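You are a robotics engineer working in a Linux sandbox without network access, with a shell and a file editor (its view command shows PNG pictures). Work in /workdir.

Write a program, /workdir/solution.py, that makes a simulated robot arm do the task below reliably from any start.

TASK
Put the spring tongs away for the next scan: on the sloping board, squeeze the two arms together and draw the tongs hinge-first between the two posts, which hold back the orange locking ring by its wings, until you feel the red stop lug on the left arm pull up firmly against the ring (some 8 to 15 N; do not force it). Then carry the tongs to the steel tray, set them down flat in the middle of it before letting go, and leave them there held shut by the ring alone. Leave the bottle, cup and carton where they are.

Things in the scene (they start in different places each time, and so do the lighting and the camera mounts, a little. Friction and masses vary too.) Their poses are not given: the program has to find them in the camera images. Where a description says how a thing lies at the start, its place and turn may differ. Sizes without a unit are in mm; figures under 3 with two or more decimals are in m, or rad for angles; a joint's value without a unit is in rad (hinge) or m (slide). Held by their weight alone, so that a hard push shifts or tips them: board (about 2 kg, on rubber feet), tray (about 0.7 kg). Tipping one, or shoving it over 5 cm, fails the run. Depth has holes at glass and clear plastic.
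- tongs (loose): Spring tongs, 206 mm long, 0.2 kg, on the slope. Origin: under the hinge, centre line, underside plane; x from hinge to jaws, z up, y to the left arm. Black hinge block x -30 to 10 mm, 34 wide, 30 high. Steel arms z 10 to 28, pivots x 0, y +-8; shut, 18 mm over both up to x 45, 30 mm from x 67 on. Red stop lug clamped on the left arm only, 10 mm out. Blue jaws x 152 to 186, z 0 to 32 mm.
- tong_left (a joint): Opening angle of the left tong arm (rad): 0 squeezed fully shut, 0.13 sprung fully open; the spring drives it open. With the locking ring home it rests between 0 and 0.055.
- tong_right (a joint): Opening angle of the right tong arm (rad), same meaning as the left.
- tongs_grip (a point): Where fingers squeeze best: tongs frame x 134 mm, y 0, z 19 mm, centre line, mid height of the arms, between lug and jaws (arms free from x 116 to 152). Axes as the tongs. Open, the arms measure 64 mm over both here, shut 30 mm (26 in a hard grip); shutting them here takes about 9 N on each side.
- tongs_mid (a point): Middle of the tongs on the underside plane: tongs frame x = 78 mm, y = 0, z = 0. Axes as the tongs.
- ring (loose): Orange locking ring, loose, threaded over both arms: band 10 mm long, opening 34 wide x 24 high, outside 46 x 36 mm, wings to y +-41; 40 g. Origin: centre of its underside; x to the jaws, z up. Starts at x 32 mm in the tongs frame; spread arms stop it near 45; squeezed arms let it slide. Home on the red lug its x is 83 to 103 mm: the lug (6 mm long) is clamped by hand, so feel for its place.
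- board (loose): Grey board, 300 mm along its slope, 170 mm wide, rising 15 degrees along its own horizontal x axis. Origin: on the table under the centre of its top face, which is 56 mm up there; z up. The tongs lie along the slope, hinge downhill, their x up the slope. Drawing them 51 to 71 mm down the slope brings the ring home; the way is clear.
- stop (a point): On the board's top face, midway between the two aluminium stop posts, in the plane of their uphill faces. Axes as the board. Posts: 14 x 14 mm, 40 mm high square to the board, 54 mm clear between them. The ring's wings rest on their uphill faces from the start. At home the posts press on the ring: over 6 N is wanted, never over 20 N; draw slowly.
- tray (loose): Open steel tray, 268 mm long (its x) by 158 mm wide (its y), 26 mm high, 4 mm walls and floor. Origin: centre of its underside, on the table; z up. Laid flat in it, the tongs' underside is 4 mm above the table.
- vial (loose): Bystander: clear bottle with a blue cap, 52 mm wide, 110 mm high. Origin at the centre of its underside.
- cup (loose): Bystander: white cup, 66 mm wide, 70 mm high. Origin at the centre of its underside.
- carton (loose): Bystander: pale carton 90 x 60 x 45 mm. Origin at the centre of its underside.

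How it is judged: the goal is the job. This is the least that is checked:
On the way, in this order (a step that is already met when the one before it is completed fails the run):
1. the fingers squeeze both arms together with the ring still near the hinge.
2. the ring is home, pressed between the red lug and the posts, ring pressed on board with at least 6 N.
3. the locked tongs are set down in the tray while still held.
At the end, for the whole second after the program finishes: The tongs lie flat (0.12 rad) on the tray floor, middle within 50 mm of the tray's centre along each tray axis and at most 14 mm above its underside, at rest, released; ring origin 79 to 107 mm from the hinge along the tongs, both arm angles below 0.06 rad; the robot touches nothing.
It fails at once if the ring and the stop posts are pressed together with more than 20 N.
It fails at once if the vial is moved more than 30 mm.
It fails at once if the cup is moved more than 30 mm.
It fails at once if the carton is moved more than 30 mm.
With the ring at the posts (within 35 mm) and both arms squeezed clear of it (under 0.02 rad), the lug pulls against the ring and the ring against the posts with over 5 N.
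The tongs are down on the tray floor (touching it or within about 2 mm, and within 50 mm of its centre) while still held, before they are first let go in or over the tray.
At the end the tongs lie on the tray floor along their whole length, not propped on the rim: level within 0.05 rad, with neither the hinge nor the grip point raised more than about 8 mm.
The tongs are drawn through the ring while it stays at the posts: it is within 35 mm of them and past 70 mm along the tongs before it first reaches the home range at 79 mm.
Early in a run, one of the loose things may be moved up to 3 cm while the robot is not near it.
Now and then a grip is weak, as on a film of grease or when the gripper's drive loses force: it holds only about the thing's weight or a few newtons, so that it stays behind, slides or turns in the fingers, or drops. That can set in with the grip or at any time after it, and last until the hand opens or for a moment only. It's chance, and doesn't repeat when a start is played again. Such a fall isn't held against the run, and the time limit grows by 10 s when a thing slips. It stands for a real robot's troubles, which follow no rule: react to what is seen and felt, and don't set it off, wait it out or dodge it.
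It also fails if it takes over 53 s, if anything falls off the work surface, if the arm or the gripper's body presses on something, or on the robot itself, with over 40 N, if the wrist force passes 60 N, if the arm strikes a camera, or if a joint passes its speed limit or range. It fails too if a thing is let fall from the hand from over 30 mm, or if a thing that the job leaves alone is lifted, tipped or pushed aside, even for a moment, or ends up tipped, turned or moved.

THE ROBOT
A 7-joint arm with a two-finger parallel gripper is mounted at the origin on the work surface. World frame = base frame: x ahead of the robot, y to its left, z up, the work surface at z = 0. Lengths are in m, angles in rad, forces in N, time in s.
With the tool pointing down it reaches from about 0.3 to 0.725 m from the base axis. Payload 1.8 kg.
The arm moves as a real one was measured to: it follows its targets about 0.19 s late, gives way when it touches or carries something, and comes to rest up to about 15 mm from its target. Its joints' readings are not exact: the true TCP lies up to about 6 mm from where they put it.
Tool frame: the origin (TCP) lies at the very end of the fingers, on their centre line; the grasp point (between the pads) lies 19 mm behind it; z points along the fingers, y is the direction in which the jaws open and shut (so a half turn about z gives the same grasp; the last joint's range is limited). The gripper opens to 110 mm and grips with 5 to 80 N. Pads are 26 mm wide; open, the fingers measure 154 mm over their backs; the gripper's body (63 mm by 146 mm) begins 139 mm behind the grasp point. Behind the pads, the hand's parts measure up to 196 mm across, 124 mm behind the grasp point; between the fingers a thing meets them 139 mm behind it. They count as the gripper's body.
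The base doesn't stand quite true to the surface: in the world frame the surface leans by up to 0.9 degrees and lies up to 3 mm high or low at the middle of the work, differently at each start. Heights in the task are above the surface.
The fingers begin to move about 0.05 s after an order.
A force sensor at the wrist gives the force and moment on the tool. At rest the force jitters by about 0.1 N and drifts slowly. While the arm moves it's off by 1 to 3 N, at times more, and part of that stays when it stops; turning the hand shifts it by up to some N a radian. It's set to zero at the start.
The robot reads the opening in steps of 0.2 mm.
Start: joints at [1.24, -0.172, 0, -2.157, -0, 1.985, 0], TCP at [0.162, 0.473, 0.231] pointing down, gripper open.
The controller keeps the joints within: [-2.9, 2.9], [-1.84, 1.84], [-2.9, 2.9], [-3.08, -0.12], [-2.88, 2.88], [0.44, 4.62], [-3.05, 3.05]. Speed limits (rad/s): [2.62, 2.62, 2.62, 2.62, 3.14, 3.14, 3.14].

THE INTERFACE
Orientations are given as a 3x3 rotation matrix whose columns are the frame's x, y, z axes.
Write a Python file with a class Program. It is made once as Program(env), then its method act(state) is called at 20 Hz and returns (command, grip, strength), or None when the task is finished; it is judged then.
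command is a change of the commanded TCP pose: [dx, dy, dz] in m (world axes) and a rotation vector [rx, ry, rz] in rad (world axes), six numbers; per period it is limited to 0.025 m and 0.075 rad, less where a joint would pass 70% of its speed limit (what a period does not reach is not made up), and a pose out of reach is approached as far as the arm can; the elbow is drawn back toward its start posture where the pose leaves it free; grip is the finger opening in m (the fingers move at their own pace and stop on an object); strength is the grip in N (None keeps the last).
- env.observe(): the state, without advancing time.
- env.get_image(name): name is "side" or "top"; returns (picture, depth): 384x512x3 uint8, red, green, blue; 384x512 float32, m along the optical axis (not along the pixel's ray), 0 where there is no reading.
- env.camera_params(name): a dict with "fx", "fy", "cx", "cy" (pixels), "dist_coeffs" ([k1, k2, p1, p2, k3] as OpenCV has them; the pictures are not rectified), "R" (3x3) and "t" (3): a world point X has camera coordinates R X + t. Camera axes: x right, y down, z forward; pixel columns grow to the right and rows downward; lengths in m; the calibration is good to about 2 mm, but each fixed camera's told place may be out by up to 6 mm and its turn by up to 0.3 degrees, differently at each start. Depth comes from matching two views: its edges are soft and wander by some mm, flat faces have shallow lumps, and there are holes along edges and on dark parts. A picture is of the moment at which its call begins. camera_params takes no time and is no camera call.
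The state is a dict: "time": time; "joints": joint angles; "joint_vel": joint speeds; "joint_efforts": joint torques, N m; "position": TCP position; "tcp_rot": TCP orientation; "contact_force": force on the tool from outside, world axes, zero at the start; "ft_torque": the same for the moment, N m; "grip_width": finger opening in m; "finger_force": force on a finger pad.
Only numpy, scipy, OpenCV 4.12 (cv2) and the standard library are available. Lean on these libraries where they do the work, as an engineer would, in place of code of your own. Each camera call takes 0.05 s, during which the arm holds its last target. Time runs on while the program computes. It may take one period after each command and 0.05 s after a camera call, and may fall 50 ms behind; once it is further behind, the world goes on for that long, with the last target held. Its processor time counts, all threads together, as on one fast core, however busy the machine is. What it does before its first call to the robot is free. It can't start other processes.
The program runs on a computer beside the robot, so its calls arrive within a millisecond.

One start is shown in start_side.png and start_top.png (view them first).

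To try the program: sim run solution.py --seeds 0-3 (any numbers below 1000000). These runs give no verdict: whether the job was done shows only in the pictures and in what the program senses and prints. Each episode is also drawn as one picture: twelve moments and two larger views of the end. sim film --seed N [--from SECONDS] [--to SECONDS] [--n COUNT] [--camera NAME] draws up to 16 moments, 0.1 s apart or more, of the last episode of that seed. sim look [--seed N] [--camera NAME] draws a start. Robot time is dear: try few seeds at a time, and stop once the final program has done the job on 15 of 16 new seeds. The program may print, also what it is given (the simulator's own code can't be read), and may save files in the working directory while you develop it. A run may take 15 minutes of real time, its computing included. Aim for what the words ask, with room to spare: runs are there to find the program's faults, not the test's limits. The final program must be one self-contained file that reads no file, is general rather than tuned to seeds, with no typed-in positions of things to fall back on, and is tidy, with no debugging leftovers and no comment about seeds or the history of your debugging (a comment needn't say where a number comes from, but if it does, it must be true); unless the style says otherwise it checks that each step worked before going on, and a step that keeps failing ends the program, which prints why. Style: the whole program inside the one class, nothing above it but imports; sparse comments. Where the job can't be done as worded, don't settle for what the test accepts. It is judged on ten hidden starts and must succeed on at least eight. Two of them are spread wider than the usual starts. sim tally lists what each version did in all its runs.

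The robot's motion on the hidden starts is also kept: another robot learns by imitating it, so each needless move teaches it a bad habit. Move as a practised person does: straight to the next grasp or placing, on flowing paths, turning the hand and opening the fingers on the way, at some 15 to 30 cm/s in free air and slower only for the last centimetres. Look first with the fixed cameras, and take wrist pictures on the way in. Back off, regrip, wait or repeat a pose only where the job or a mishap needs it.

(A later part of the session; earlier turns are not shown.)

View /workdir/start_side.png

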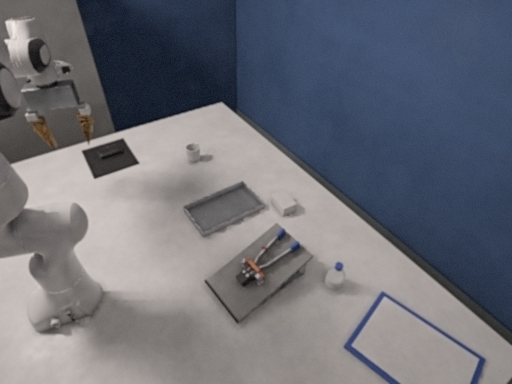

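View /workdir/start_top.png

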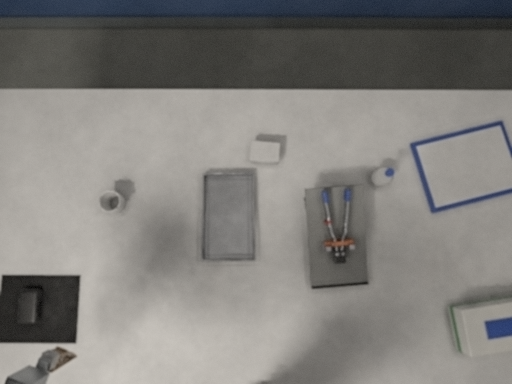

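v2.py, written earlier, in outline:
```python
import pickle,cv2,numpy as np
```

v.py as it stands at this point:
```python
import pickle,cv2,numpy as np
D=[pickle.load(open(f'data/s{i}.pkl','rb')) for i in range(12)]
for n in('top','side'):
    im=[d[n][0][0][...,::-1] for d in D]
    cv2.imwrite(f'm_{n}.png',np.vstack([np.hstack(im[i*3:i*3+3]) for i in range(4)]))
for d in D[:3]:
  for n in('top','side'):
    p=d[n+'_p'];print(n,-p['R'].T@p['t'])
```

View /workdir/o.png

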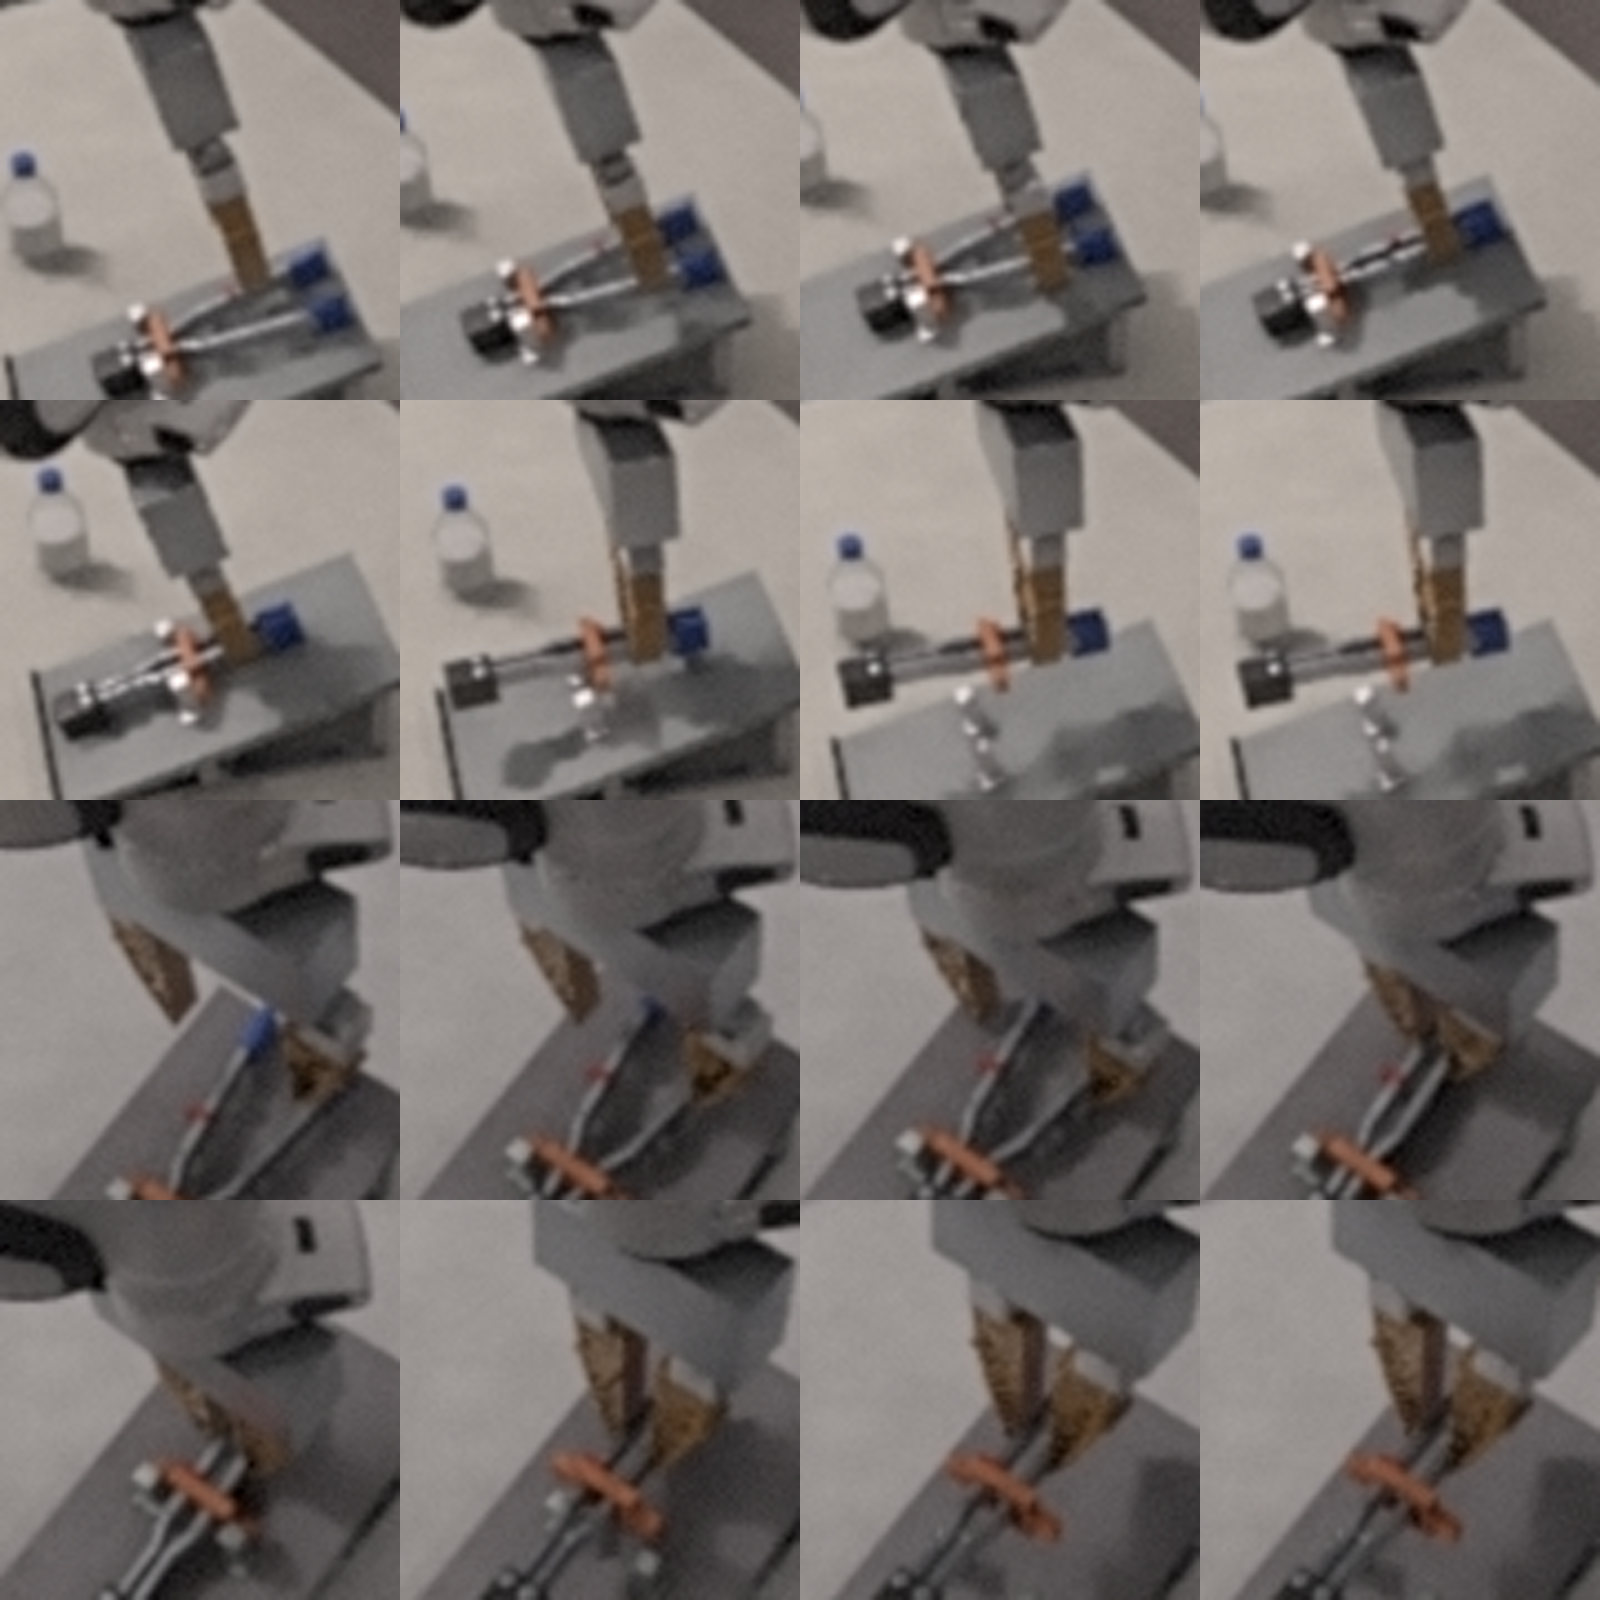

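```bash
cd /workdir; cat > hc.py <<'E'
import pickle,sys,numpy as np,cv2
from v2 import cloud
rows=[]
for f in sys.argv[1:]:
  d=pickle.load(open(f,'rb'))
  for k in (0,1,2,8):
    if k==0: continue
    ph,n,st,(im,dep)=d['im'][k]
    X=cloud(d['cams'][n],dep)[dep>0];C=im[dep>0][:,::-1]
    L=(X-st['position'])@st['tcp_rot']
    m=(abs(L[:,0])<.11)&(abs(L[:,1])<.13)&(L[:,2]<.0)&(L[:,2]>-.27);L=L[m]*1e3;C=C[m]
    t=[]
    for a,b in((0,2),(1,2),(0,1)):
        I=np.full((540,520,3),255,np.uint8)
        o=(260,530) if b==2 else (260,270)
        for g in range(-300,300,20):
            cv2.line(I,(o[0]+2*g,0),(o[0]+2*g,540),(255,200,200) if g%100 else (0,0,255));cv2.line(I,(0,o[1]+2*g),(520,o[1]+2*g),(255,200,200) if g%100 else (0,0,255))
        for p,c in zip(L,C):
            if b==1 and p[2]<-200: continue
            cv2.circle(I,(int(o[0]+2*p[a]),int(o[1]+2*p[b])),2,[int(v) for v in c],-1)
        cv2.putText(I,f'{ph} {st["grip_width"]:.3f}',(5,530),0,.6,(0,0,0))
        t.append(I)
    rows.append(np.hstack(t))
cv2.imwrite('o.png',np.vstack(rows[:3]));cv2.imwrite('o2.png',np.vstack(rows[3:]))
E
python3 hc.py data/e5607248.pkl data/e5629156.pkl
```

View /workdir/o.png

View /workdir/o2.png

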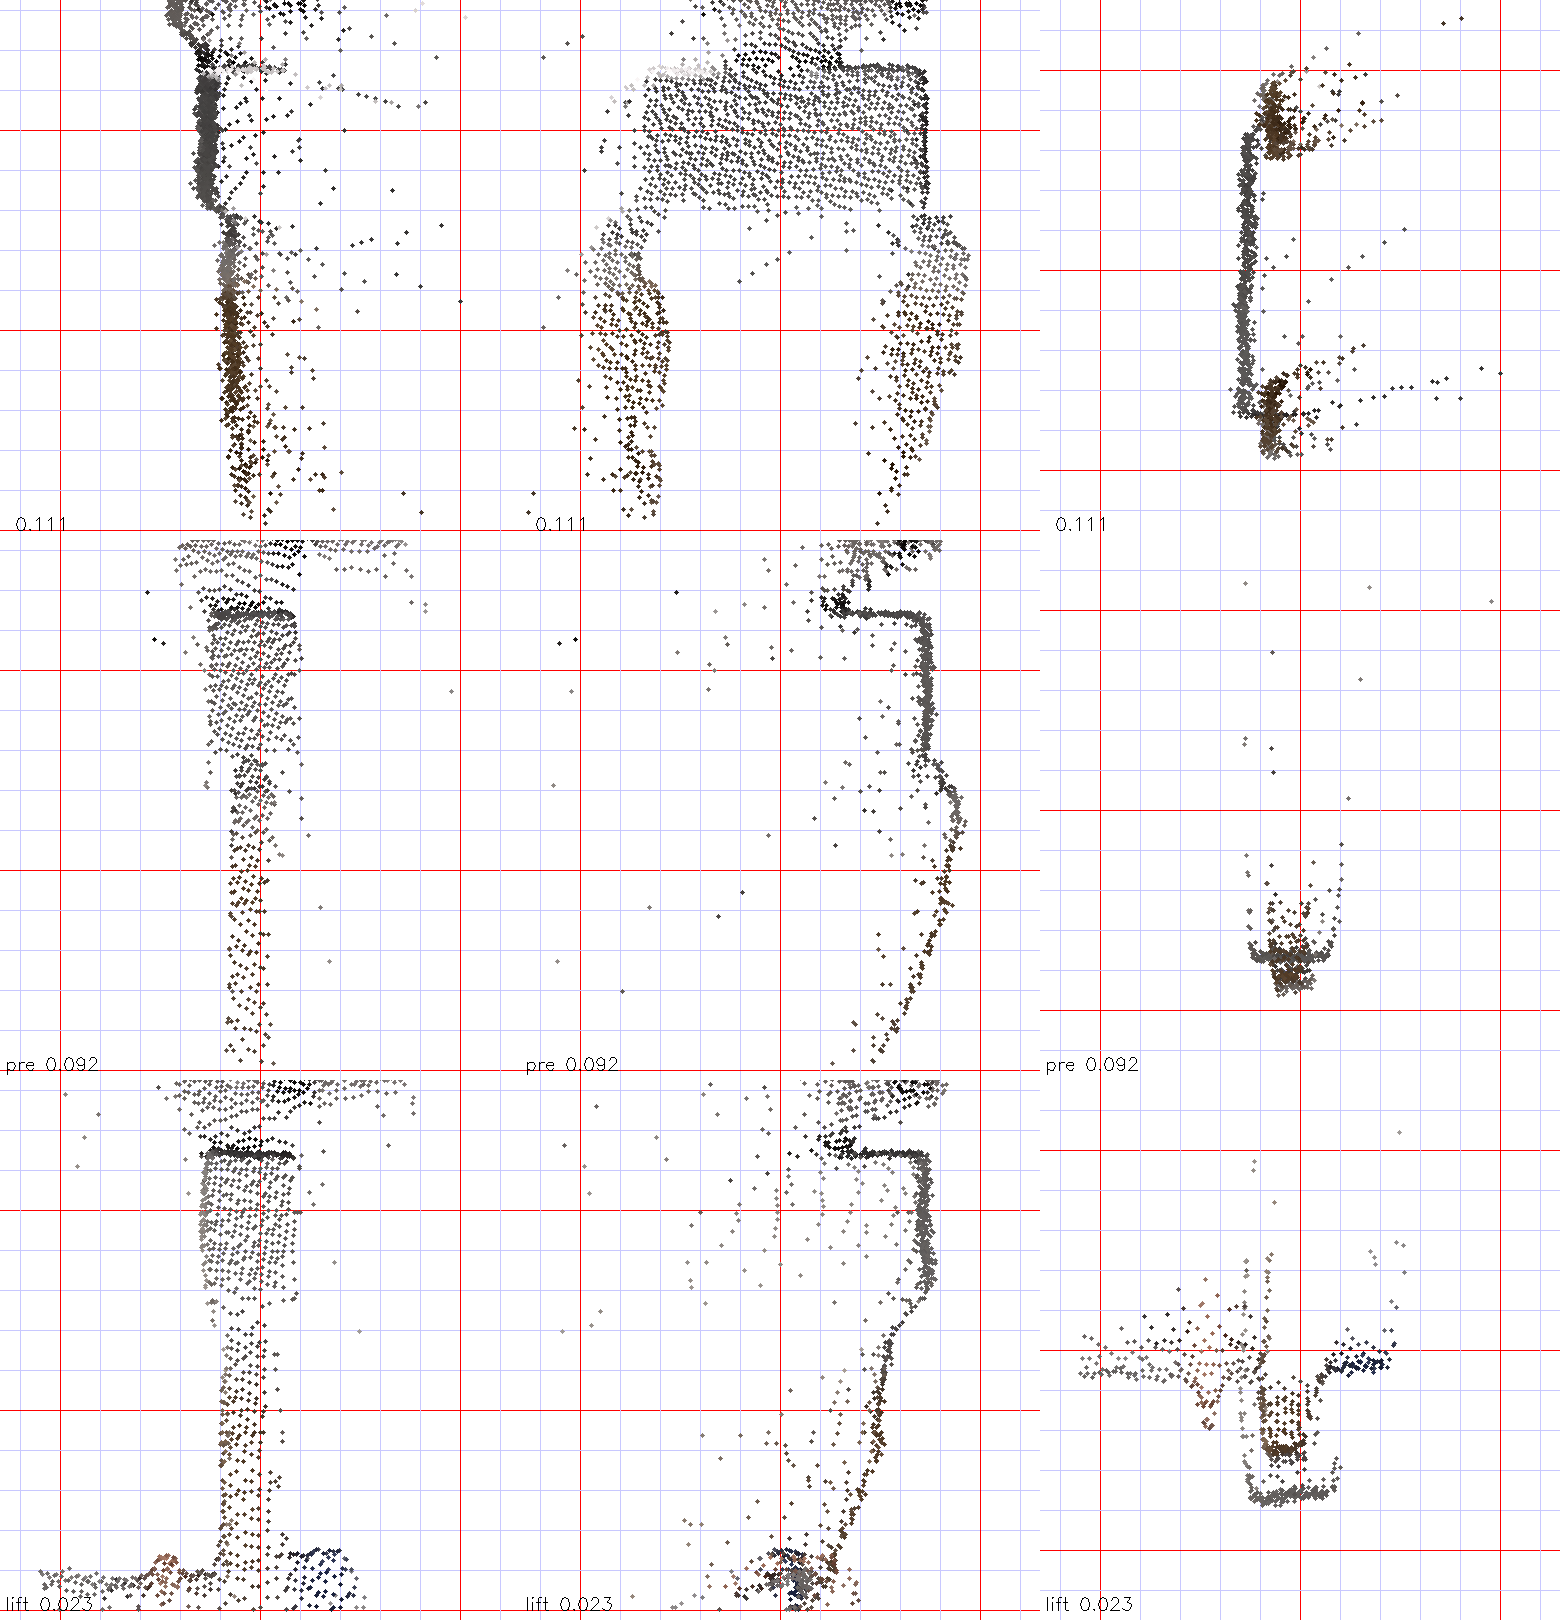

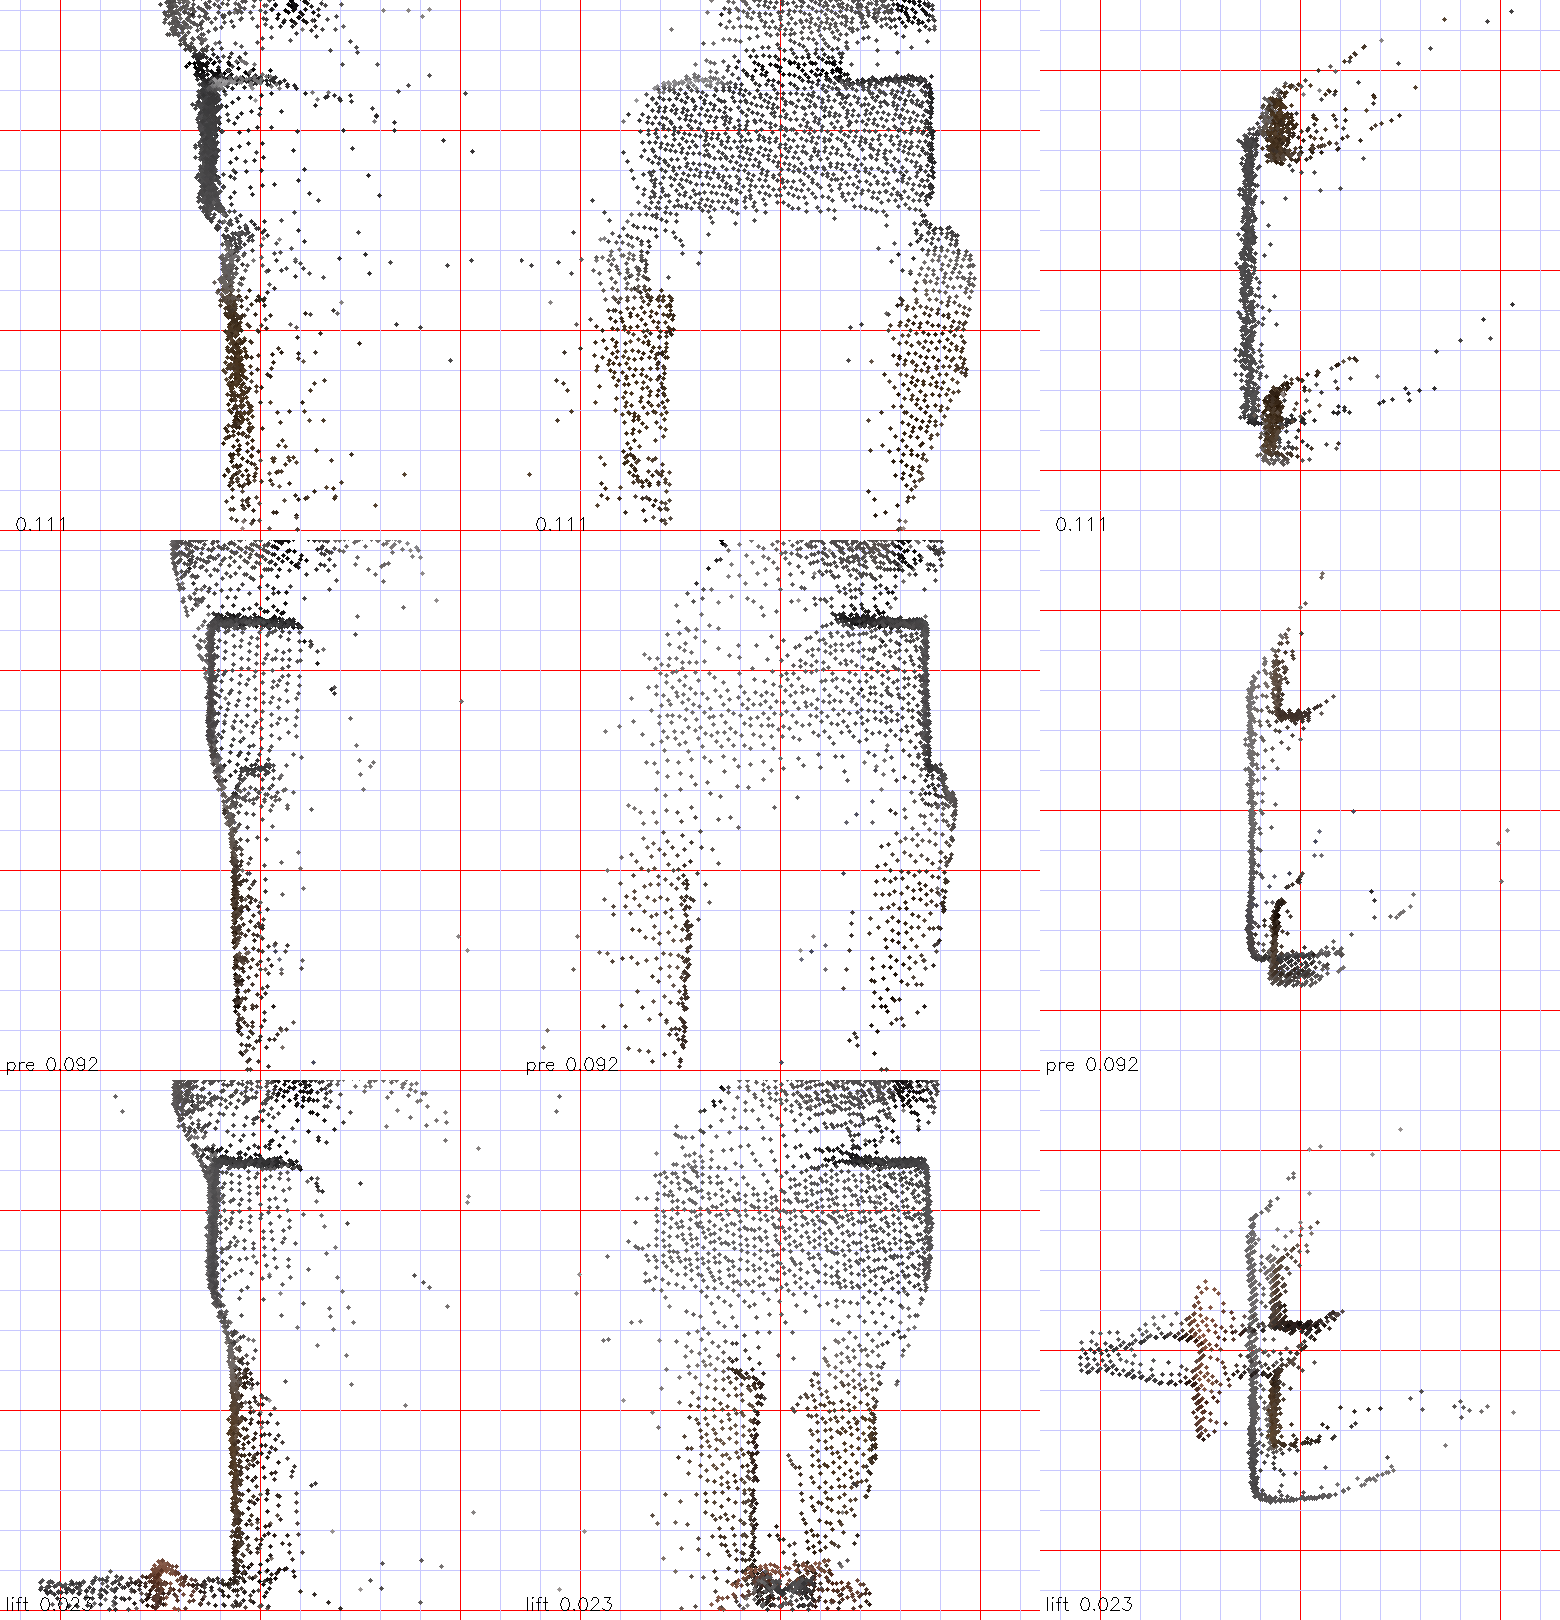

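```bash
cd /workdir; cat > solution.py <<'E'
from types import SimpleNamespace

import cv2
import numpy as np
from scipy.optimize import least_squares
from scipy.spatial.transform import Rotation


class Program:
    """Locks the spring tongs at the posts and lays them in the tray.

    A pose is (x, y, z, yaw, pitch, roll) of a z-up frame. Things are located in the side
    camera's world; self.offset is where that camera sees the hand less where the joints put it.
    """

    class Mishap(Exception):
        pass

    UP = np.array([0.0, 0.0, 1.0])
    FLIP = np.diag([1.0, -1.0, -1.0])
    LAG, SPEED, TURN_RATE = 0.19, 0.28, 0.8
    GRIP = np.array([0.133, 0.0, 0.005])  # fingertips in the tongs frame
    JAWS_X, MID_X = 0.169, 0.078
    SQUEEZE, PULL = 60.0, 11.5
    CELL, GRID_MIN, GRID_SHAPE = 0.005, np.array([0.15, -0.65]), (160, 260)

    def __init__(self, env):
        self.env = env
        self.cams = {name: self.camera(name) for name in ("top", "side")}
        self.state = env.observe()
        self.offset = np.zeros(3)
        self.base, self.moves, self.trim = self.pose(), [], np.zeros(6)
        self.sent, self.sent_at = self.pose(), self.now
        self.free_axis = np.zeros(3)
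        self.forces = []
        self.opening, self.strength = self.state["grip_width"], self.SQUEEZE
        self.tray = None
        self.steps = self.run()

    def act(self, state):
        self.state = state
        self.forces.append(state["contact_force"])
        try:
            next(self.steps)
        except StopIteration:
            return None
        self.state = self.env.observe()
        return self.servo(), self.opening, self.strength

    # ---- the job

    def run(self):
        top, side = self.look("top"), self.look("side")
        self.tongs = self.find_tongs(side)
        self.posts = self.tongs
        self.heights = self.height_map(top, 0.08)
        self.find_tray(top)
        try:
            yield from self.grasp()
            yield from self.draw()
            yield from self.carry()
            yield from self.release()
        except self.Mishap as why:
            print(why)

    def grasp(self):
        self.opening = 0.094
        hover = np.array([0, 0, 0.06])
        self.glide(self.grip_pose(self.tongs, hover))
        yield from self.follow(lambda: self.distance_left() < 0.13)
        self.tongs = self.find_tongs(self.look("side")) or self.tongs
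        self.glide(self.grip_pose(self.tongs, hover), 0.6)
        yield from self.follow(lambda: self.distance_left() < 0.035)
        self.find_hand(self.look("side"))
        self.glide(self.grip_pose(self.tongs, hover), 0.4)
        self.glide(self.grip_pose(self.tongs), 1.1)
        yield from self.follow(lambda: self.time_left() < 0.3)
        self.find_hand(self.look("side"))
        self.glide(self.grip_pose(self.tongs), 0.3)
        yield from self.follow()
        self.note('err', (self.pose() - self.goal()) * 1e3)
        self.opening, self.strength = 0.0, self.SQUEEZE
        self.find_tray(self.look("top"))
        start = self.now
        yield from self.follow(lambda: self.state["finger_force"] > 0.8 * self.SQUEEZE or self.now > start + 1)
        self.note('width', self.state["grip_width"])

    def draw(self):
        uphill, _, normal = self.tongs.R.T
        start, began = self.state["position"], self.now
        self.glide(self.goal() + np.r_[self.offset + 0.001 * normal, 0, 0, 0], 0.4)
        self.free_axis = uphill
        sliding, firm = [self.force() @ uphill], 0
        while firm < 5:
            drawn = (start - self.state["position"]) @ uphill
            if drawn < 0.04:
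                sliding.append(self.force() @ uphill)
            pull = self.force() @ uphill - np.median(sliding[-12:])
            speed = np.interp(drawn, [0.03, 0.045], [0.045, 0.03])
            self.base[:3] -= uphill * 0.05 * np.clip(0.008 * (self.PULL - pull), -speed, speed)
            firm = firm + 1 if pull > self.PULL - 1.5 else 0
            if drawn > 0.085 or self.now > began + 7:
                raise self.Mishap("the lug did not come up against the ring")
            yield
        self.note('drawn', drawn, pull, self.tongs.ring_x + drawn)
        while self.force() @ uphill - np.median(sliding[-12:]) > 3.5:
            self.base[:3] += uphill * 0.003
            yield
        self.anchor()

    def carry(self):
        here = self.goal() + np.r_[self.offset, 0, 0, 0]
        lifted = here + np.r_[0.06 * self.UP, 0, 0, 0]
        lifted[4:] = 0
        self.glide(lifted, 0.9)
        yield from self.follow(lambda: self.time_left() < 0.45)
        over = self.grip_pose(self.berth())
        over[2] = lifted[2]
        self.glide(over)
        yield from self.follow(lambda: self.state["position"][2] > lifted[2] - self.offset[2] - 0.02)
        self.note('held', self.in_hand(self.look("side")))
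        yield from self.follow(lambda: self.distance_left() < 0.09)
        view = self.look("side")
        self.find_hand(view)
        self.note('held', self.in_hand(view))
        self.find_tray(view)
        over = self.grip_pose(self.berth())
        over[2] = lifted[2]
        self.glide(over, 0.5)
        self.glide(self.grip_pose(self.berth(), [0, 0, 0.01]), 1.0)
        yield from self.follow(lambda: self.time_left() < 0.35)
        self.glide(self.grip_pose(self.berth(), [0, 0, -0.015]), 1.3)
        yield from self.follow(lambda: self.time_left() < 1.0)
        rest = self.force(4)
        yield from self.follow(lambda: (self.force() - rest)[2] > 3.5 or self.time_left() < 0)
        self.note('down', (self.pose() - self.grip_pose(self.berth()) + np.r_[self.offset, 0, 0, 0]) * 1e3, self.force() - rest)
        self.anchor()

    def release(self):
        self.opening = 0.06
        yield from self.follow(lambda: self.state["grip_width"] > 0.05)
        self.glide(self.grip_pose(self.berth(), [0, 0, 0.11]))
        yield from self.follow()
        view = self.look("side")
        t = self.find_tongs(view)
        self.note('end', t and (t.ring_x, (t.origin - self.berth().origin) * 1e3, self.angles(t.R) - self.angles(self.berth().R)))

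    def note(self, *a):
        print('%.2f' % self.now, *a)

    def berth(self):
        table = self.cams["side"].table
        x, y, yaw = self.tray
        R = self.frame([np.cos(yaw), np.sin(yaw), 0], np.r_[-table[:2], 1])
        floor = np.array([x, y, table @ [x, y, 1] + 0.004])
        return SimpleNamespace(R=R, origin=floor - self.MID_X * R[:, 0])

    def grip_pose(self, tongs, shift=0.0):
        return np.r_[tongs.origin + tongs.R @ (self.GRIP + shift), self.angles(tongs.R)]

    # ---- motion: the path is a sum of overlapping smooth strokes

    @property
    def now(self):
        return self.state["time"]

    def pose(self):
        return np.r_[self.state["position"], self.angles(self.state["tcp_rot"] @ self.FLIP)]

    def force(self, samples=2):
        return np.mean(self.forces[-samples:], axis=0)

    def goal(self):
        return self.base + sum(change for _, _, change in self.moves)

    def distance_left(self):
        return np.linalg.norm(self.goal()[:2] - self.state["position"][:2])

    def time_left(self):
        return max((start + span for start, span, _ in self.moves), default=-1.0) - self.now

    def glide(self, pose, span=None):
        change = pose - np.r_[self.offset, 0, 0, 0] - self.goal()
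        if span is None:
            span = 0.55 + max(np.linalg.norm(change[:3]) / self.SPEED, np.linalg.norm(change[3:]) / self.TURN_RATE)
        self.moves.append((self.now, span, change))

    def path(self, time):
        pose = self.base.copy()
        for start, span, change in self.moves:
            ramp = min(0.55, span / 2)
            u = np.maximum([time - start, time - start - span + ramp], 0) / ramp
            run = np.where(u < 1, u ** 3 - u ** 4 / 2, u - 0.5) * ramp
            pose += change * (run[0] - run[1]) / (span - ramp)
        return pose

    def anchor(self):
        self.base, self.moves, self.free_axis = self.pose(), [], np.zeros(3)
        self.trim = self.sent - self.base

    def follow(self, done=None):
        while not (done() if done else self.time_left() < -self.LAG):
            yield

    def servo(self):
        error = self.path(self.now - self.LAG) - self.pose()
        error[:3] -= self.free_axis * (self.free_axis @ error[:3])
        self.trim += 3.5 * min(self.now - self.sent_at, 0.1) * error
        step = self.path(self.now + 0.025) + self.trim + 0.5 * error - self.sent
        step /= max(1, np.linalg.norm(step[:3]) / 0.024, np.linalg.norm(step[3:]) / 0.065)
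        before, after = Rotation.from_euler("ZYX", [self.sent[3:], self.sent[3:] + step[3:]])
        self.sent, self.sent_at = self.sent + step, self.now
        return np.r_[step[:3], (after * before.inv()).as_rotvec()]

    # ---- geometry

    @staticmethod
    def angles(R):
        return Rotation.from_matrix(R).as_euler("ZYX")

    @staticmethod
    def frame(along, up):
        z = up / np.linalg.norm(up)
        y = np.cross(z, along)
        y /= np.linalg.norm(y)
        return np.c_[np.cross(y, z), y, z]

    def heading(self, along):
        return self.frame(along, np.cross(along, np.cross(self.UP, along)))

    @staticmethod
    def fit_plane(points):
        A = np.c_[points[:, :2], np.ones(len(points))]
        keep = np.ones(len(points), bool)
        for tolerance in (0.008, 0.006, 0.005, 0.005, 0.005):
            plane = np.linalg.lstsq(A[keep], points[keep, 2], rcond=None)[0]
            keep = abs(A @ plane - points[:, 2]) < tolerance
        return plane

    # ---- seeing

    def camera(self, name):
        p = self.env.camera_params(name)
        K = np.array([[p["fx"], 0, p["cx"]], [0, p["fy"], p["cy"]], [0, 0, 1]])
        xy = cv2.initInverseRectificationMap(K, p["dist_coeffs"], np.eye(3), np.eye(3), (512, 384), cv2.CV_32FC2)[0]
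        rays = cv2.transform(xy, p["R"].T)
        return SimpleNamespace(K=K, dist=p["dist_coeffs"], R=p["R"], eye=-p["R"].T @ p["t"], rays=rays, table=None)

    @staticmethod
    def project(cam, points):
        q = (points - cam.eye) @ cam.R.T
        xy = q[..., :2] / q[..., 2:]
        xy *= 1 + cam.dist[0] * (xy ** 2).sum(-1, keepdims=True)
        return xy @ cam.K[:2, :2] + cam.K[:2, 2]

    def look(self, name):
        cam, state = self.cams[name], self.env.observe()
        picture, depth = self.env.get_image(name)
        self.state = self.env.observe()
        points = cv2.transform(cam.rays * depth[..., None], np.c_[np.eye(3), cam.eye])
        work = cv2.inRange(points, (0.18, -0.6, -0.03), (0.92, 0.6, 0.17)) > 0
        if cam.table is None:
            flat = (work & (abs(points[..., 2]) < 0.02))[::4, ::4]
            cam.table = self.fit_plane(points[::4, ::4][flat])
            cam.gain = 150 / np.median(picture[::4, ::4][flat], axis=0)
        colour = cv2.transform(picture.astype(np.float32), np.array([[1, 0, -1], [1, 1, 1]]) * cam.gain)
        return SimpleNamespace(cam=cam, depth=depth, points=points, work=work, warmth=colour[..., 0],
                               light=colour[..., 1] + 30, tcp=state["position"],
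                               hand=state["tcp_rot"] @ self.FLIP, width=state["grip_width"])

    def around(self, view, centre, R, radius):
        """The points seen about a centre, in the frame (centre, R), and how orange each is."""
        u, v = self.project(view.cam, centre).astype(int)
        r = int(1.15 * radius * view.cam.K[0, 0] / ((centre - view.cam.eye) @ view.cam.R[2]))
        window = np.s_[max(v - r, 0):max(v + r, 0), max(u - r, 0):max(u + r, 0)]
        seen = view.depth[window] > 0
        return (view.points[window][seen] - centre) @ R, (view.warmth[window] / view.light[window])[seen]

    @staticmethod
    def within(points, low, high):
        return np.all((points > low) & (points < high), axis=-1)

    def blobs(self, view, sign):
        """Orange (sign 1) or blue (sign -1) patches other than the fingers, largest first."""
        tint = sign * view.warmth
        work = cv2.morphologyEx(view.work.astype(np.uint8), cv2.MORPH_CLOSE, np.ones((3, 3)))
        _, labels, boxes, _ = cv2.connectedComponentsWithStats(work * (tint > np.maximum(0.05 * view.light, 12)))
        found = []
        for label in np.flatnonzero((boxes[:, 4] > 12) & (boxes[:, 4] < 700)):
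            u, v, w, h, _ = boxes[label]
            box = np.s_[v:v + h, u:u + w]
            patch = (labels[box] == label) & view.work[box]
            if patch.sum() < 10:
                continue
            peak = np.percentile(tint[box][patch], 90)
            weight = np.clip(tint[box] - 0.35 * peak, 0, 0.4 * peak) * (labels[box] == label)
            ray = np.tensordot(weight, view.cam.rays[box], 2) / weight.sum()
            depth = np.percentile(view.depth[box][patch & (weight > 0)], 30)
            point = view.cam.eye + ray * depth
            area = np.count_nonzero(weight) * (depth / view.cam.K[0, 0]) ** 2
            if not self.within((point - view.tcp - self.offset) @ view.hand, (-0.03, -0.11, -0.01), (0.04, 0.11, 0.2)):
                found.append(SimpleNamespace(ray=ray, point=point, area=area))
        return sorted(found, key=lambda blob: -blob.area)

    def find_tongs(self, view):
        blue = self.blobs(view, -1)
        for ring in self.blobs(view, 1):
            near = [b for b in blue if 0.05 < np.linalg.norm(b.point - ring.point) < 0.17 and 3e-4 < b.area < 4e-3]
            for jaw in near if ring.area > 5e-4 else []:
                jaws = [b for b in near if np.linalg.norm(b.point - jaw.point) < 0.075][:2]
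                tongs = self.fit_tongs(view, ring, jaws)
                if tongs:
                    return tongs
        return None

    def fit_tongs(self, view, ring, jaws):
        tip = np.mean([jaw.point for jaw in jaws], axis=0)
        R = self.heading(tip + 0.005 * self.UP - ring.point)
        for slack in (0.035, 0.028):
            centre = tip - 0.184 * R[:, 0]
            local, _ = self.around(view, centre, R, 0.05)
            block = local[self.within(local, (-0.025, -slack, -0.02), (0.02, slack, 0.03))]
            if len(block) < 25:
                return None
            level = np.sort(block[:, 2])[-15]
            hinge = centre + R @ block[abs(block[:, 2] - level) < 0.008].mean(axis=0)
            R = self.heading(tip + 0.002 * self.UP - hinge)
        normal, ground = R[:, 2], tip - 0.026 * R[:, 2]

        # Lying flat, the tongs take their height and tilt from the surface around them.
        centre = ground - 0.09 * R[:, 0]
        local, _ = self.around(view, centre, R, 0.13)
        local = local[self.within(local, (-0.11, -0.07, -0.1), (0.1, 0.07, 0.1))]
        surface = local[abs(local[:, 2]) < 0.01]
        flat = len(surface) > 0.4 * len(local) > 100
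        if flat:
            a, b, c = self.fit_plane(surface)
            flat = abs(a) < 0.04 and abs(c) < 0.006
        if flat:
            normal, ground = R @ [-a, -b, 1] / np.linalg.norm([a, b, 1]), centre + c * R[:, 2]

        def foot(blob, height):
            reach = (height + (ground - view.cam.eye) @ normal) / (blob.ray @ normal)
            return view.cam.eye + reach * blob.ray - height * normal

        tip = np.mean([foot(jaw, 0.018) for jaw in jaws], axis=0)
        R = self.frame(tip - hinge, normal)
        origin = tip - self.JAWS_X * R[:, 0]
        ring_at = foot(ring, 0.024)
        ring_x, ring_y, _ = (ring_at - origin) @ R
        if abs(ring_y) > 0.02:
            return None
        return SimpleNamespace(origin=origin, R=R, ring=ring_at, ring_x=ring_x, flat=flat)

    def find_hand(self, view):
        """Fits a box (the gripper's body) and two wedges (its fingers) to update self.offset."""
        middle = np.array([0, 0, 0.125])
        local = self.around(view, view.tcp + view.hand @ middle, view.hand, 0.16)[0] + middle
        body = local[self.within(local, (-0.04, -0.09, 0.168), (0.04, 0.09, 0.245))]
        body = body[(abs(body[:, 1]) > 0.048) | (body[:, 2] < 0.21)]
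        fingers = local[self.within(local, (-0.028, -0.1, 0.045), (0.028, 0.1, 0.11))]
        if len(body) < 100 or len(fingers) < 30:
            return
        body, fingers = body[::1 + len(body) // 400], fingers[::1 + len(fingers) // 200]

        def gaps(shift):
            box = np.max(abs(body - shift[1:] - (0, 0, 0.1925)) - (0.022, 0.073, 0.0345), axis=1)
            x, y, z = (fingers - shift[[0, 2, 3]]).T
            y = abs(y) - view.width / 2
            wedge = np.max([abs(x) - 0.0115, -y, y - 0.004 - 0.35 * z], axis=0)
            return np.r_[box, wedge, shift[0] - shift[1]]

        guess = (self.offset @ view.hand)[[0, 0, 1, 2]]
        fit = least_squares(gaps, guess, loss="cauchy", f_scale=0.002, x_scale=0.003, xtol=1e-2, max_nfev=15)
        self.dbg = fit.x
        self.offset = view.hand @ fit.x[[0, 2, 3]]

    def in_hand(self, view):
        """How far the held tongs droop (rad) and how far the ring is from the pads."""
        pads = view.tcp + self.offset + 0.019 * view.hand[:, 2]
        local, orange = self.around(view, pads, view.hand, 0.18)
        x, y, z = local.T
        reach, droop = np.hypot(x, z), np.arctan2(0.005 - z, -x)
        hinge = np.sort(droop[(abs(y) < 0.018) & (abs(reach - 0.14) < 0.018) & (droop > -0.4)])
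        if len(hinge) < 25:
            return None
        angle = np.median(hinge[hinge < hinge[10] + 0.04])
        along = -x * np.cos(angle) - z * np.sin(angle)
        across = z * np.cos(angle) - x * np.sin(angle)
        ring = along[(orange > 0.07) & (abs(y) < 0.045) & (abs(across) < 0.025) & (along > 0.02) & (along < 0.14)]
        return angle, np.median(ring) if len(ring) > 10 else np.nan

    def height_map(self, view, level):
        """Heights over the table, as seen through a grid at the given level."""
        cam = view.cam
        xy = np.moveaxis(np.indices(self.GRID_SHAPE), 0, -1) * self.CELL + self.GRID_MIN
        pixels = self.project(cam, np.dstack([xy, xy @ cam.table[:2] + cam.table[2] + level]))
        heights = cv2.transform(view.points, np.array([[-cam.table[0], -cam.table[1], 1, -cam.table[2]]]))
        return cv2.remap(heights * (view.depth > 0), pixels.astype(np.float32), None, cv2.INTER_LINEAR)

    def find_tray(self, view):
        """Matches the tray's rim as a ridge: everywhere at first, later about its last place."""
        heights = self.height_map(view, 0.02)
        ridge = cv2.morphologyEx(np.clip(heights, 0, 0.05), cv2.MORPH_TOPHAT, np.ones((7, 7)))
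        ridge = cv2.GaussianBlur(np.clip(ridge - 0.003, 0, 0.012) * (heights < 0.035), (0, 0), 0.8) / 0.012
        corner, yaws = np.zeros(2, int), np.radians(np.arange(-90, 90, 6))
        if self.tray is not None:
            corner = np.maximum((self.tray[:2] - self.GRID_MIN) / self.CELL - 44, 0).astype(int)
            ridge = ridge[corner[0]:corner[0] + 89, corner[1]:corner[1] + 89]
            yaws = self.tray[2] + np.radians(np.arange(-16, 17, 2))
        best = (0.0, None)
        for yaw in yaws:
            rim = np.zeros((65, 65), np.uint8)
            outline = cv2.boxPoints(((32, 32), (0.154 / self.CELL, 0.264 / self.CELL), -np.degrees(yaw)))
            cv2.polylines(rim, [np.int32(outline * 16)], True, 255, 1, cv2.LINE_AA, 4)
            _, score, _, (col, row) = cv2.minMaxLoc(cv2.matchTemplate(ridge, np.float32(rim / rim.sum()), cv2.TM_CCORR))
            if score > best[0]:
                best = (score, np.r_[(corner + (row, col) + 32) * self.CELL + self.GRID_MIN, yaw])
        self.dbg = best
        if best[0] > 0.2:
            self.tray = best[1]
E
cat > off.py <<'E'
import pickle,time,numpy as np,sys
from solution import Program
np.set_printoptions(precision=1,suppress=True,linewidth=200)
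class Env:
    def __init__(s,cams): s.cams=cams
    def camera_params(s,n): return s.cams[n]
    def observe(s): return s.st
    def get_image(s,n): return s.im
if __name__=='__main__':
  for i in range(12):
    d=pickle.load(open(f'data/s{i}.pkl','rb'));e=Env({n:d[n+'_p'] for n in('top','side')});e.st=d['st']
    t0=time.process_time();p=Program(e);ti=time.process_time()-t0
    for n,k in(('top',0),('top',1),('side',0),('side',1)):
        e.im=d[n][k];t0=time.process_time();v=p.look(n);t1=time.process_time();t=p.find_tongs(v);t2=time.process_time();p.find_tray(v);t3=time.process_time()
        print(i,n[:3],p.grip_pose(t)*np.r_[[1e3]*3,[57.3]*3],'%.1f'%(t.ring_x*1e3),t.flat,'tray %.2f'%p.dbg[0],p.tray*[1e3,1e3,57.3],np.array([ti,t1-t0,t2-t1,t3-t2])*1e3)
  for f in('e5607248','e5629156'):
    d=pickle.load(open(f'data/{f}.pkl','rb'));e=Env(d['cams']);e.st=d['im'][0][2];p=Program(e)
    for ph,n,e.st,e.im in d['im']:
        if n!='side':continue
        v=p.look(n)
        if ph=='':T=p.find_tongs(v)
        t0=time.process_time();p.find_hand(v);t1=time.process_time()
        print(ph,p.dbg*1e3,p.offset*1e3,'tcp in tongs',(v.tcp+p.offset-T.origin)@T.R*1e3,p.in_hand(v),round(t1-t0,3))
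E
OMP_NUM_THREADS=1 python3 off.py
```

```text
0 top [647.4 100.9  88.9 -16.2 -14.8   0.7] 34.1 True tray 0.47 [ 520. -180.    6.] [145.4  12.8  17.2  59.6]
0 top [647.4 100.8  88.7 -16.1 -15.    0.5] 34.0 True tray 0.50 [ 520. -180.    8.] [145.4  11.1  22.6  27.8]
0 sid [640.8  98.6  85.8 -15.  -14.5   1.6] 34.0 True tray 0.70 [ 515. -185.    8.] [145.4  14.3  20.   31.3]
0 sid [640.8  98.4  85.5 -14.4 -14.4   0.2] 33.9 True tray 0.70 [ 515. -185.    8.] [145.4   9.3  18.5  27.4]
1 top [ 590.9 -259.4   77.8   14.7  -14.1    0.7] 32.9 True tray 0.47 [615. 240.  -6.] [177.   20.5  25.7  71. ]
1 top [ 590.9 -259.6   78.1   15.3  -14.1    0.4] 32.9 True tray 0.49 [615. 240.  -4.] [177.   10.1  19.3  32.2]
1 sid [ 598.  -267.    80.    16.8  -14.3    0.1] 33.1 True tray 0.72 [625. 225.  -4.] [177.   16.1  20.9  29.2]
1 sid [ 597.8 -267.    79.9   16.7  -14.2    0. ] 33.2 True tray 0.73 [620. 225.  -4.] [177.   10.   20.6  35.4]
2 top [629.6 235.5  89.7 -13.6 -15.2   0.4] 32.7 True tray 0.47 [ 645. -140.  -18.] [176.1  21.8  24.5  72.8]
2 top [629.5 235.5  89.9 -13.5 -15.4   0.3] 32.7 True tray 0.49 [ 645. -140.  -16.] [176.1  10.9  25.9  34.4]
2 sid [626.2 235.4  89.6 -13.8 -15.4   3.1] 34.7 True tray 0.72 [ 640. -135.  -14.] [176.1  16.7  21.3  32.8]
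2 sid [626.  235.1  90.4 -15.1 -15.9   3.1] 34.8 True tray 0.73 [ 640. -135.  -14.] [176.1  10.7  19.5  35.1]
3 top [ 644.9 -250.9   83.6    1.8  -16.     0.4] 32.7 True tray 0.50 [545. 205. -12.] [183.9  20.   26.6  74.5]
3 top [ 644.9 -250.8   84.2    1.9  -16.5    0.3] 32.6 True tray 0.49 [545. 205. -12.] [183.9  10.3  24.4  34.2]
3 sid [ 645.1 -247.6   80.9    5.   -15.9   -0.4] 35.1 True tray 0.66 [545. 205. -14.] [183.9  18.7  25.5  32.1]
3 sid [ 644.8 -247.5   81.     4.7  -16.1   -0.1] 35.3 True tray 0.66 [545. 205. -12.] [183.9   9.5  23.3  33.3]
4 top [640.4  92.2  78.5 -13.9 -14.5  -0.6] 33.0 True tray 0.54 [ 605. -265.  -12.] [186.4  19.9  24.   73.8]
4 top [640.5  92.3  78.5 -14.1 -14.6  -0.7] 32.9 True tray 0.55 [ 605. -260.  -12.] [186.4  11.3  24.8  35.2]
4 sid [637.5  88.1  88.1 -13.5 -14.4   1.3] 34.3 True tray 0.68 [ 605. -265.  -12.] [186.4  18.   23.4  34.5]
4 sid [637.5  88.4  88.  -13.7 -14.1   1. ] 34.4 True tray 0.68 [ 605. -265.  -12.] [186.4  11.1  19.1  36.1]
5 top [ 542.2 -283.7   72.8   -8.5  -14.4    1.2] 32.0 True tray 0.51 [545. 270. -18.] [190.7  21.5  28.2  73.6]
5 top [ 542.3 -283.5   73.2   -8.7  -14.7    1.2] 32.0 True tray 0.53 [545. 270. -16.] [190.7  11.4  25.9  34.1]
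5 sid [ 544.5 -280.8   81.    -5.1  -14.9    0.4] 33.4 True tray 0.63 [545. 270. -14.] [190.7  19.1  23.6  33.8]
5 sid [ 544.6 -280.3   80.8   -5.5  -14.6    0.7] 33.3 True tray 0.64 [545. 270. -16.] [190.7  12.2  23.5  33.1]
6 top [712.9  58.5  86.6  -4.2 -14.5  -0.2] 33.1 True tray 0.47 [ 450. -130.   -6.] [192.4  20.4  25.4  72. ]
6 top [713.   58.7  86.4  -4.5 -14.4   0.1] 33.0 True tray 0.47 [ 450. -130.   -6.] [192.4  11.7  25.9  35.5]
6 sid [716.4  61.4  90.8  -2.5 -15.1   0.5] 34.8 True tray 0.69 [ 455. -125.   -6.] [192.4  15.6  21.8  35.4]
6 sid [717.1  62.1  90.   -2.  -14.7   0.4] 34.3 True tray 0.68 [ 455. -125.   -6.] [192.4  11.1  23.4  34.7]
7 top [ 521.1 -229.7   84.4  -10.1  -15.6    0.8] 33.4 True tray 0.55 [545. 285.  12.] [165.3  17.3  24.2  74.3]
7 top [ 521.1 -229.7   84.2  -10.1  -15.3    1. ] 33.4 True tray 0.56 [545. 285.  12.] [165.3  10.4  27.2  35.7]
7 sid [ 520.4 -222.9   82.6   -6.8  -15.1    0.4] 32.9 True tray 0.67 [540. 285.  12.] [165.3  16.5  23.9  32.9]
7 sid [ 520.3 -222.8   82.9   -7.3  -15.3    0.6] 33.0 True tray 0.67 [540. 290.  12.] [165.3  10.8  23.9  35.1]
8 top [515.5 191.2  85.5  10.8 -14.5   0.2] 34.4 True tray 0.52 [ 620. -235.   -6.] [162.5  18.7  23.2  72.5]
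8 top [515.5 191.3  85.7  10.5 -14.5  -0. ] 34.3 True tray 0.54 [ 620. -235.   -4.] [162.5  11.5  23.8  34.6]
8 sid [513.5 185.7  82.9  11.5 -14.5   0.5] 36.1 True tray 0.70 [ 620. -240.   -4.] [162.5  16.8  23.3  34.3]
8 sid [513.8 186.2  82.4  11.4 -14.4  -0.3] 35.9 True tray 0.69 [ 620. -240.   -4.] [162.5   9.8  21.5  34.8]
9 top [ 552.  -204.1   85.8    9.1  -14.4   -0.6] 33.6 True tray 0.45 [600. 240.  12.] [163.9  18.2  24.1  72.5]
9 top [ 551.9 -204.2   85.6    9.   -14.4   -0.7] 33.6 True tray 0.51 [600. 235.  14.] [163.9  10.6  26.3  35. ]
9 sid [ 544.8 -197.8   80.8   12.3  -14.2   -0.5] 33.4 True tray 0.75 [585. 240.  14.] [163.9  15.1  22.6  33.8]
9 sid [ 544.7 -197.8   80.6   12.4  -14.2   -0.4] 33.6 True tray 0.74 [585. 240.  14.] [163.9  11.4  25.2  33.7]
10 top [611.7  60.6  84.7 -12.2 -14.2   0.3] 34.6 True tray 0.53 [ 520. -185.   12.] [164.9  17.4  22.7  71. ]
10 top [611.8  60.5  84.7 -12.1 -13.9   0.6] 34.4 True tray 0.52 [ 520. -185.   12.] [164.9  11.5  24.2  34.4]
10 sid [607.8  64.6  94.8  -9.5 -14.7   0.4] 34.9 True tray 0.67 [ 515. -180.   12.] [164.9  16.5  22.4  35. ]
10 sid [608.2  66.1  93.7  -9.2 -13.9   0.4] 34.8 True tray 0.69 [ 515. -180.   12.] [164.9  10.3  22.3  35.6]
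11 top [510.8 252.   81.4 -14.7 -15.4  -0.3] 33.7 True tray 0.50 [ 390. -225.  -12.] [175.6  16.7  20.4  66.8]
11 top [510.7 251.8  81.7 -14.4 -15.3  -0.2] 33.8 True tray 0.50 [ 390. -225.  -12.] [175.6  11.5  24.7  34.5]
11 sid [517.4 249.   87.1 -16.8 -15.5   1.9] 33.3 True tray 0.66 [ 400. -225.  -12.] [175.6  18.5  20.3  34.1]
11 sid [517.5 249.3  86.7 -16.5 -15.4   1.8] 33.3 True tray 0.67 [ 400. -225.  -12.] [175.6  12.2  21.3  33.1]
 [-2.5 -4.6  1.3  3.1] [-2.  -1.9  3.1] tcp in tongs [-372.2  243.3  282. ] None 0.023
pre [-3.  -2.9 -0.4  0.3] [-3.   0.4 -0.4] tcp in tongs [124.2  -2.5  91.3] (np.float64(0.5948521153644843), np.float64(0.12052076005247764)) 0.017
down [-5.4 -2.5  0.6 -0.1] [-4.9  1.9 -1.4] tcp in tongs [131.7   3.1  30.2] (np.float64(0.19717239330669215), np.float64(0.1000852437956883)) 0.015
touch [-6.1 -3.3  0.6 -0.3] [-5.5  2.1 -1.8] tcp in tongs [127.8   3.7   2.6] (np.float64(-0.011109168680859656), np.float64(0.09348886695162051)) 0.019
draw [-6.4 -2.9  0.4 -0.8] [-5.7  2.  -2.3] tcp in tongs [130.9   7.    4.6] (np.float64(0.01770294328506979), np.float64(0.09529959756552381)) 0.016
hold [-4.6 -4.3 -1.2  0.7] [-4.7  0.1 -0.6] tcp in tongs [76.3  6.6  6.1] (np.float64(-0.012318291453177909), np.float64(0.039641401245383526)) 0.014
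lift [-6.8 -5.7  0.4  0.6] [-6.5  2.3  0.4] tcp in tongs [78.7  3.  32.4] (np.float64(0.03125341547598188), np.float64(0.04017836552428777)) 0.015
lift [-4.9 -3.1 -0.6 -0.6] [-4.9  0.8 -0.6] tcp in tongs [97.3  7.4 72.5] (np.float64(0.019417166442332212), np.float64(0.041126602207723184)) 0.019
lift [-4.8 -4.2  0.  -1.2] [-4.6  1.3 -1.3] tcp in tongs [97.3  8.  71.8] (np.float64(0.011888539427511901), np.float64(0.04112489151214624)) 0.009
 [-1.3 -3.8 -1.8 -2.4] [ 1.3 -1.8 -2.4] tcp in tongs [-33.  830.1 197. ] None 0.018
pre [-0.7 -2.5  0.4 -3.1] [ 0.   0.4 -3.1] tcp in tongs [130.2   8.1  80.2] (np.float64(0.5026242531101707), np.float64(0.12149966199839284)) 0.019
down [-0.6 -3.3 -0.2 -3.7] [ 0.3 -0.  -3.8] tcp in tongs [125.1   8.9  28.4] (np.float64(0.17264674304118738), np.float64(0.09556770718366729)) 0.017
touch [-0.4 -3.5  0.2 -3. ] [ 0.3  0.3 -3. ] tcp in tongs [130.7   9.3   5.1] (np.float64(-0.0034834875512138297), np.float64(0.09771968179089296)) 0.018
draw [-1.6 -3.3  0.4 -3.4] [-0.8  0.3 -3.7] tcp in tongs [131.5   6.1   7.9] (np.float64(0.016593570373675433), np.float64(0.09945304339997814)) 0.016
hold [-2.3 -3.5  0.  -3.5] [-1.2 -0.2 -4. ] tcp in tongs [77.2  0.8  8. ] (np.float64(-0.009023905135916587), np.float64(0.044970404312734455)) 0.02
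lift [-1.2 -1.7 -0.2 -3.5] [-1.  -0.4 -3.5] tcp in tongs [81.5 10.5 31.4] (np.float64(0.029459277999512142), np.float64(0.04837246961976104)) 0.013
lift [ 0.1 -1.5  0.4 -2.9] [ 0.   0.5 -2.9] tcp in tongs [96.9  4.  74.5] (np.float64(0.029180432760549407), np.float64(0.0500466747259352)) 0.013
lift [ 0.2 -1.6  1.  -2.6] [-0.   1.1 -2.6] tcp in tongs [97.   4.5 74.7] (np.float64(0.03350475296310326), np.float64(0.05047647147238328)) 0.02
```

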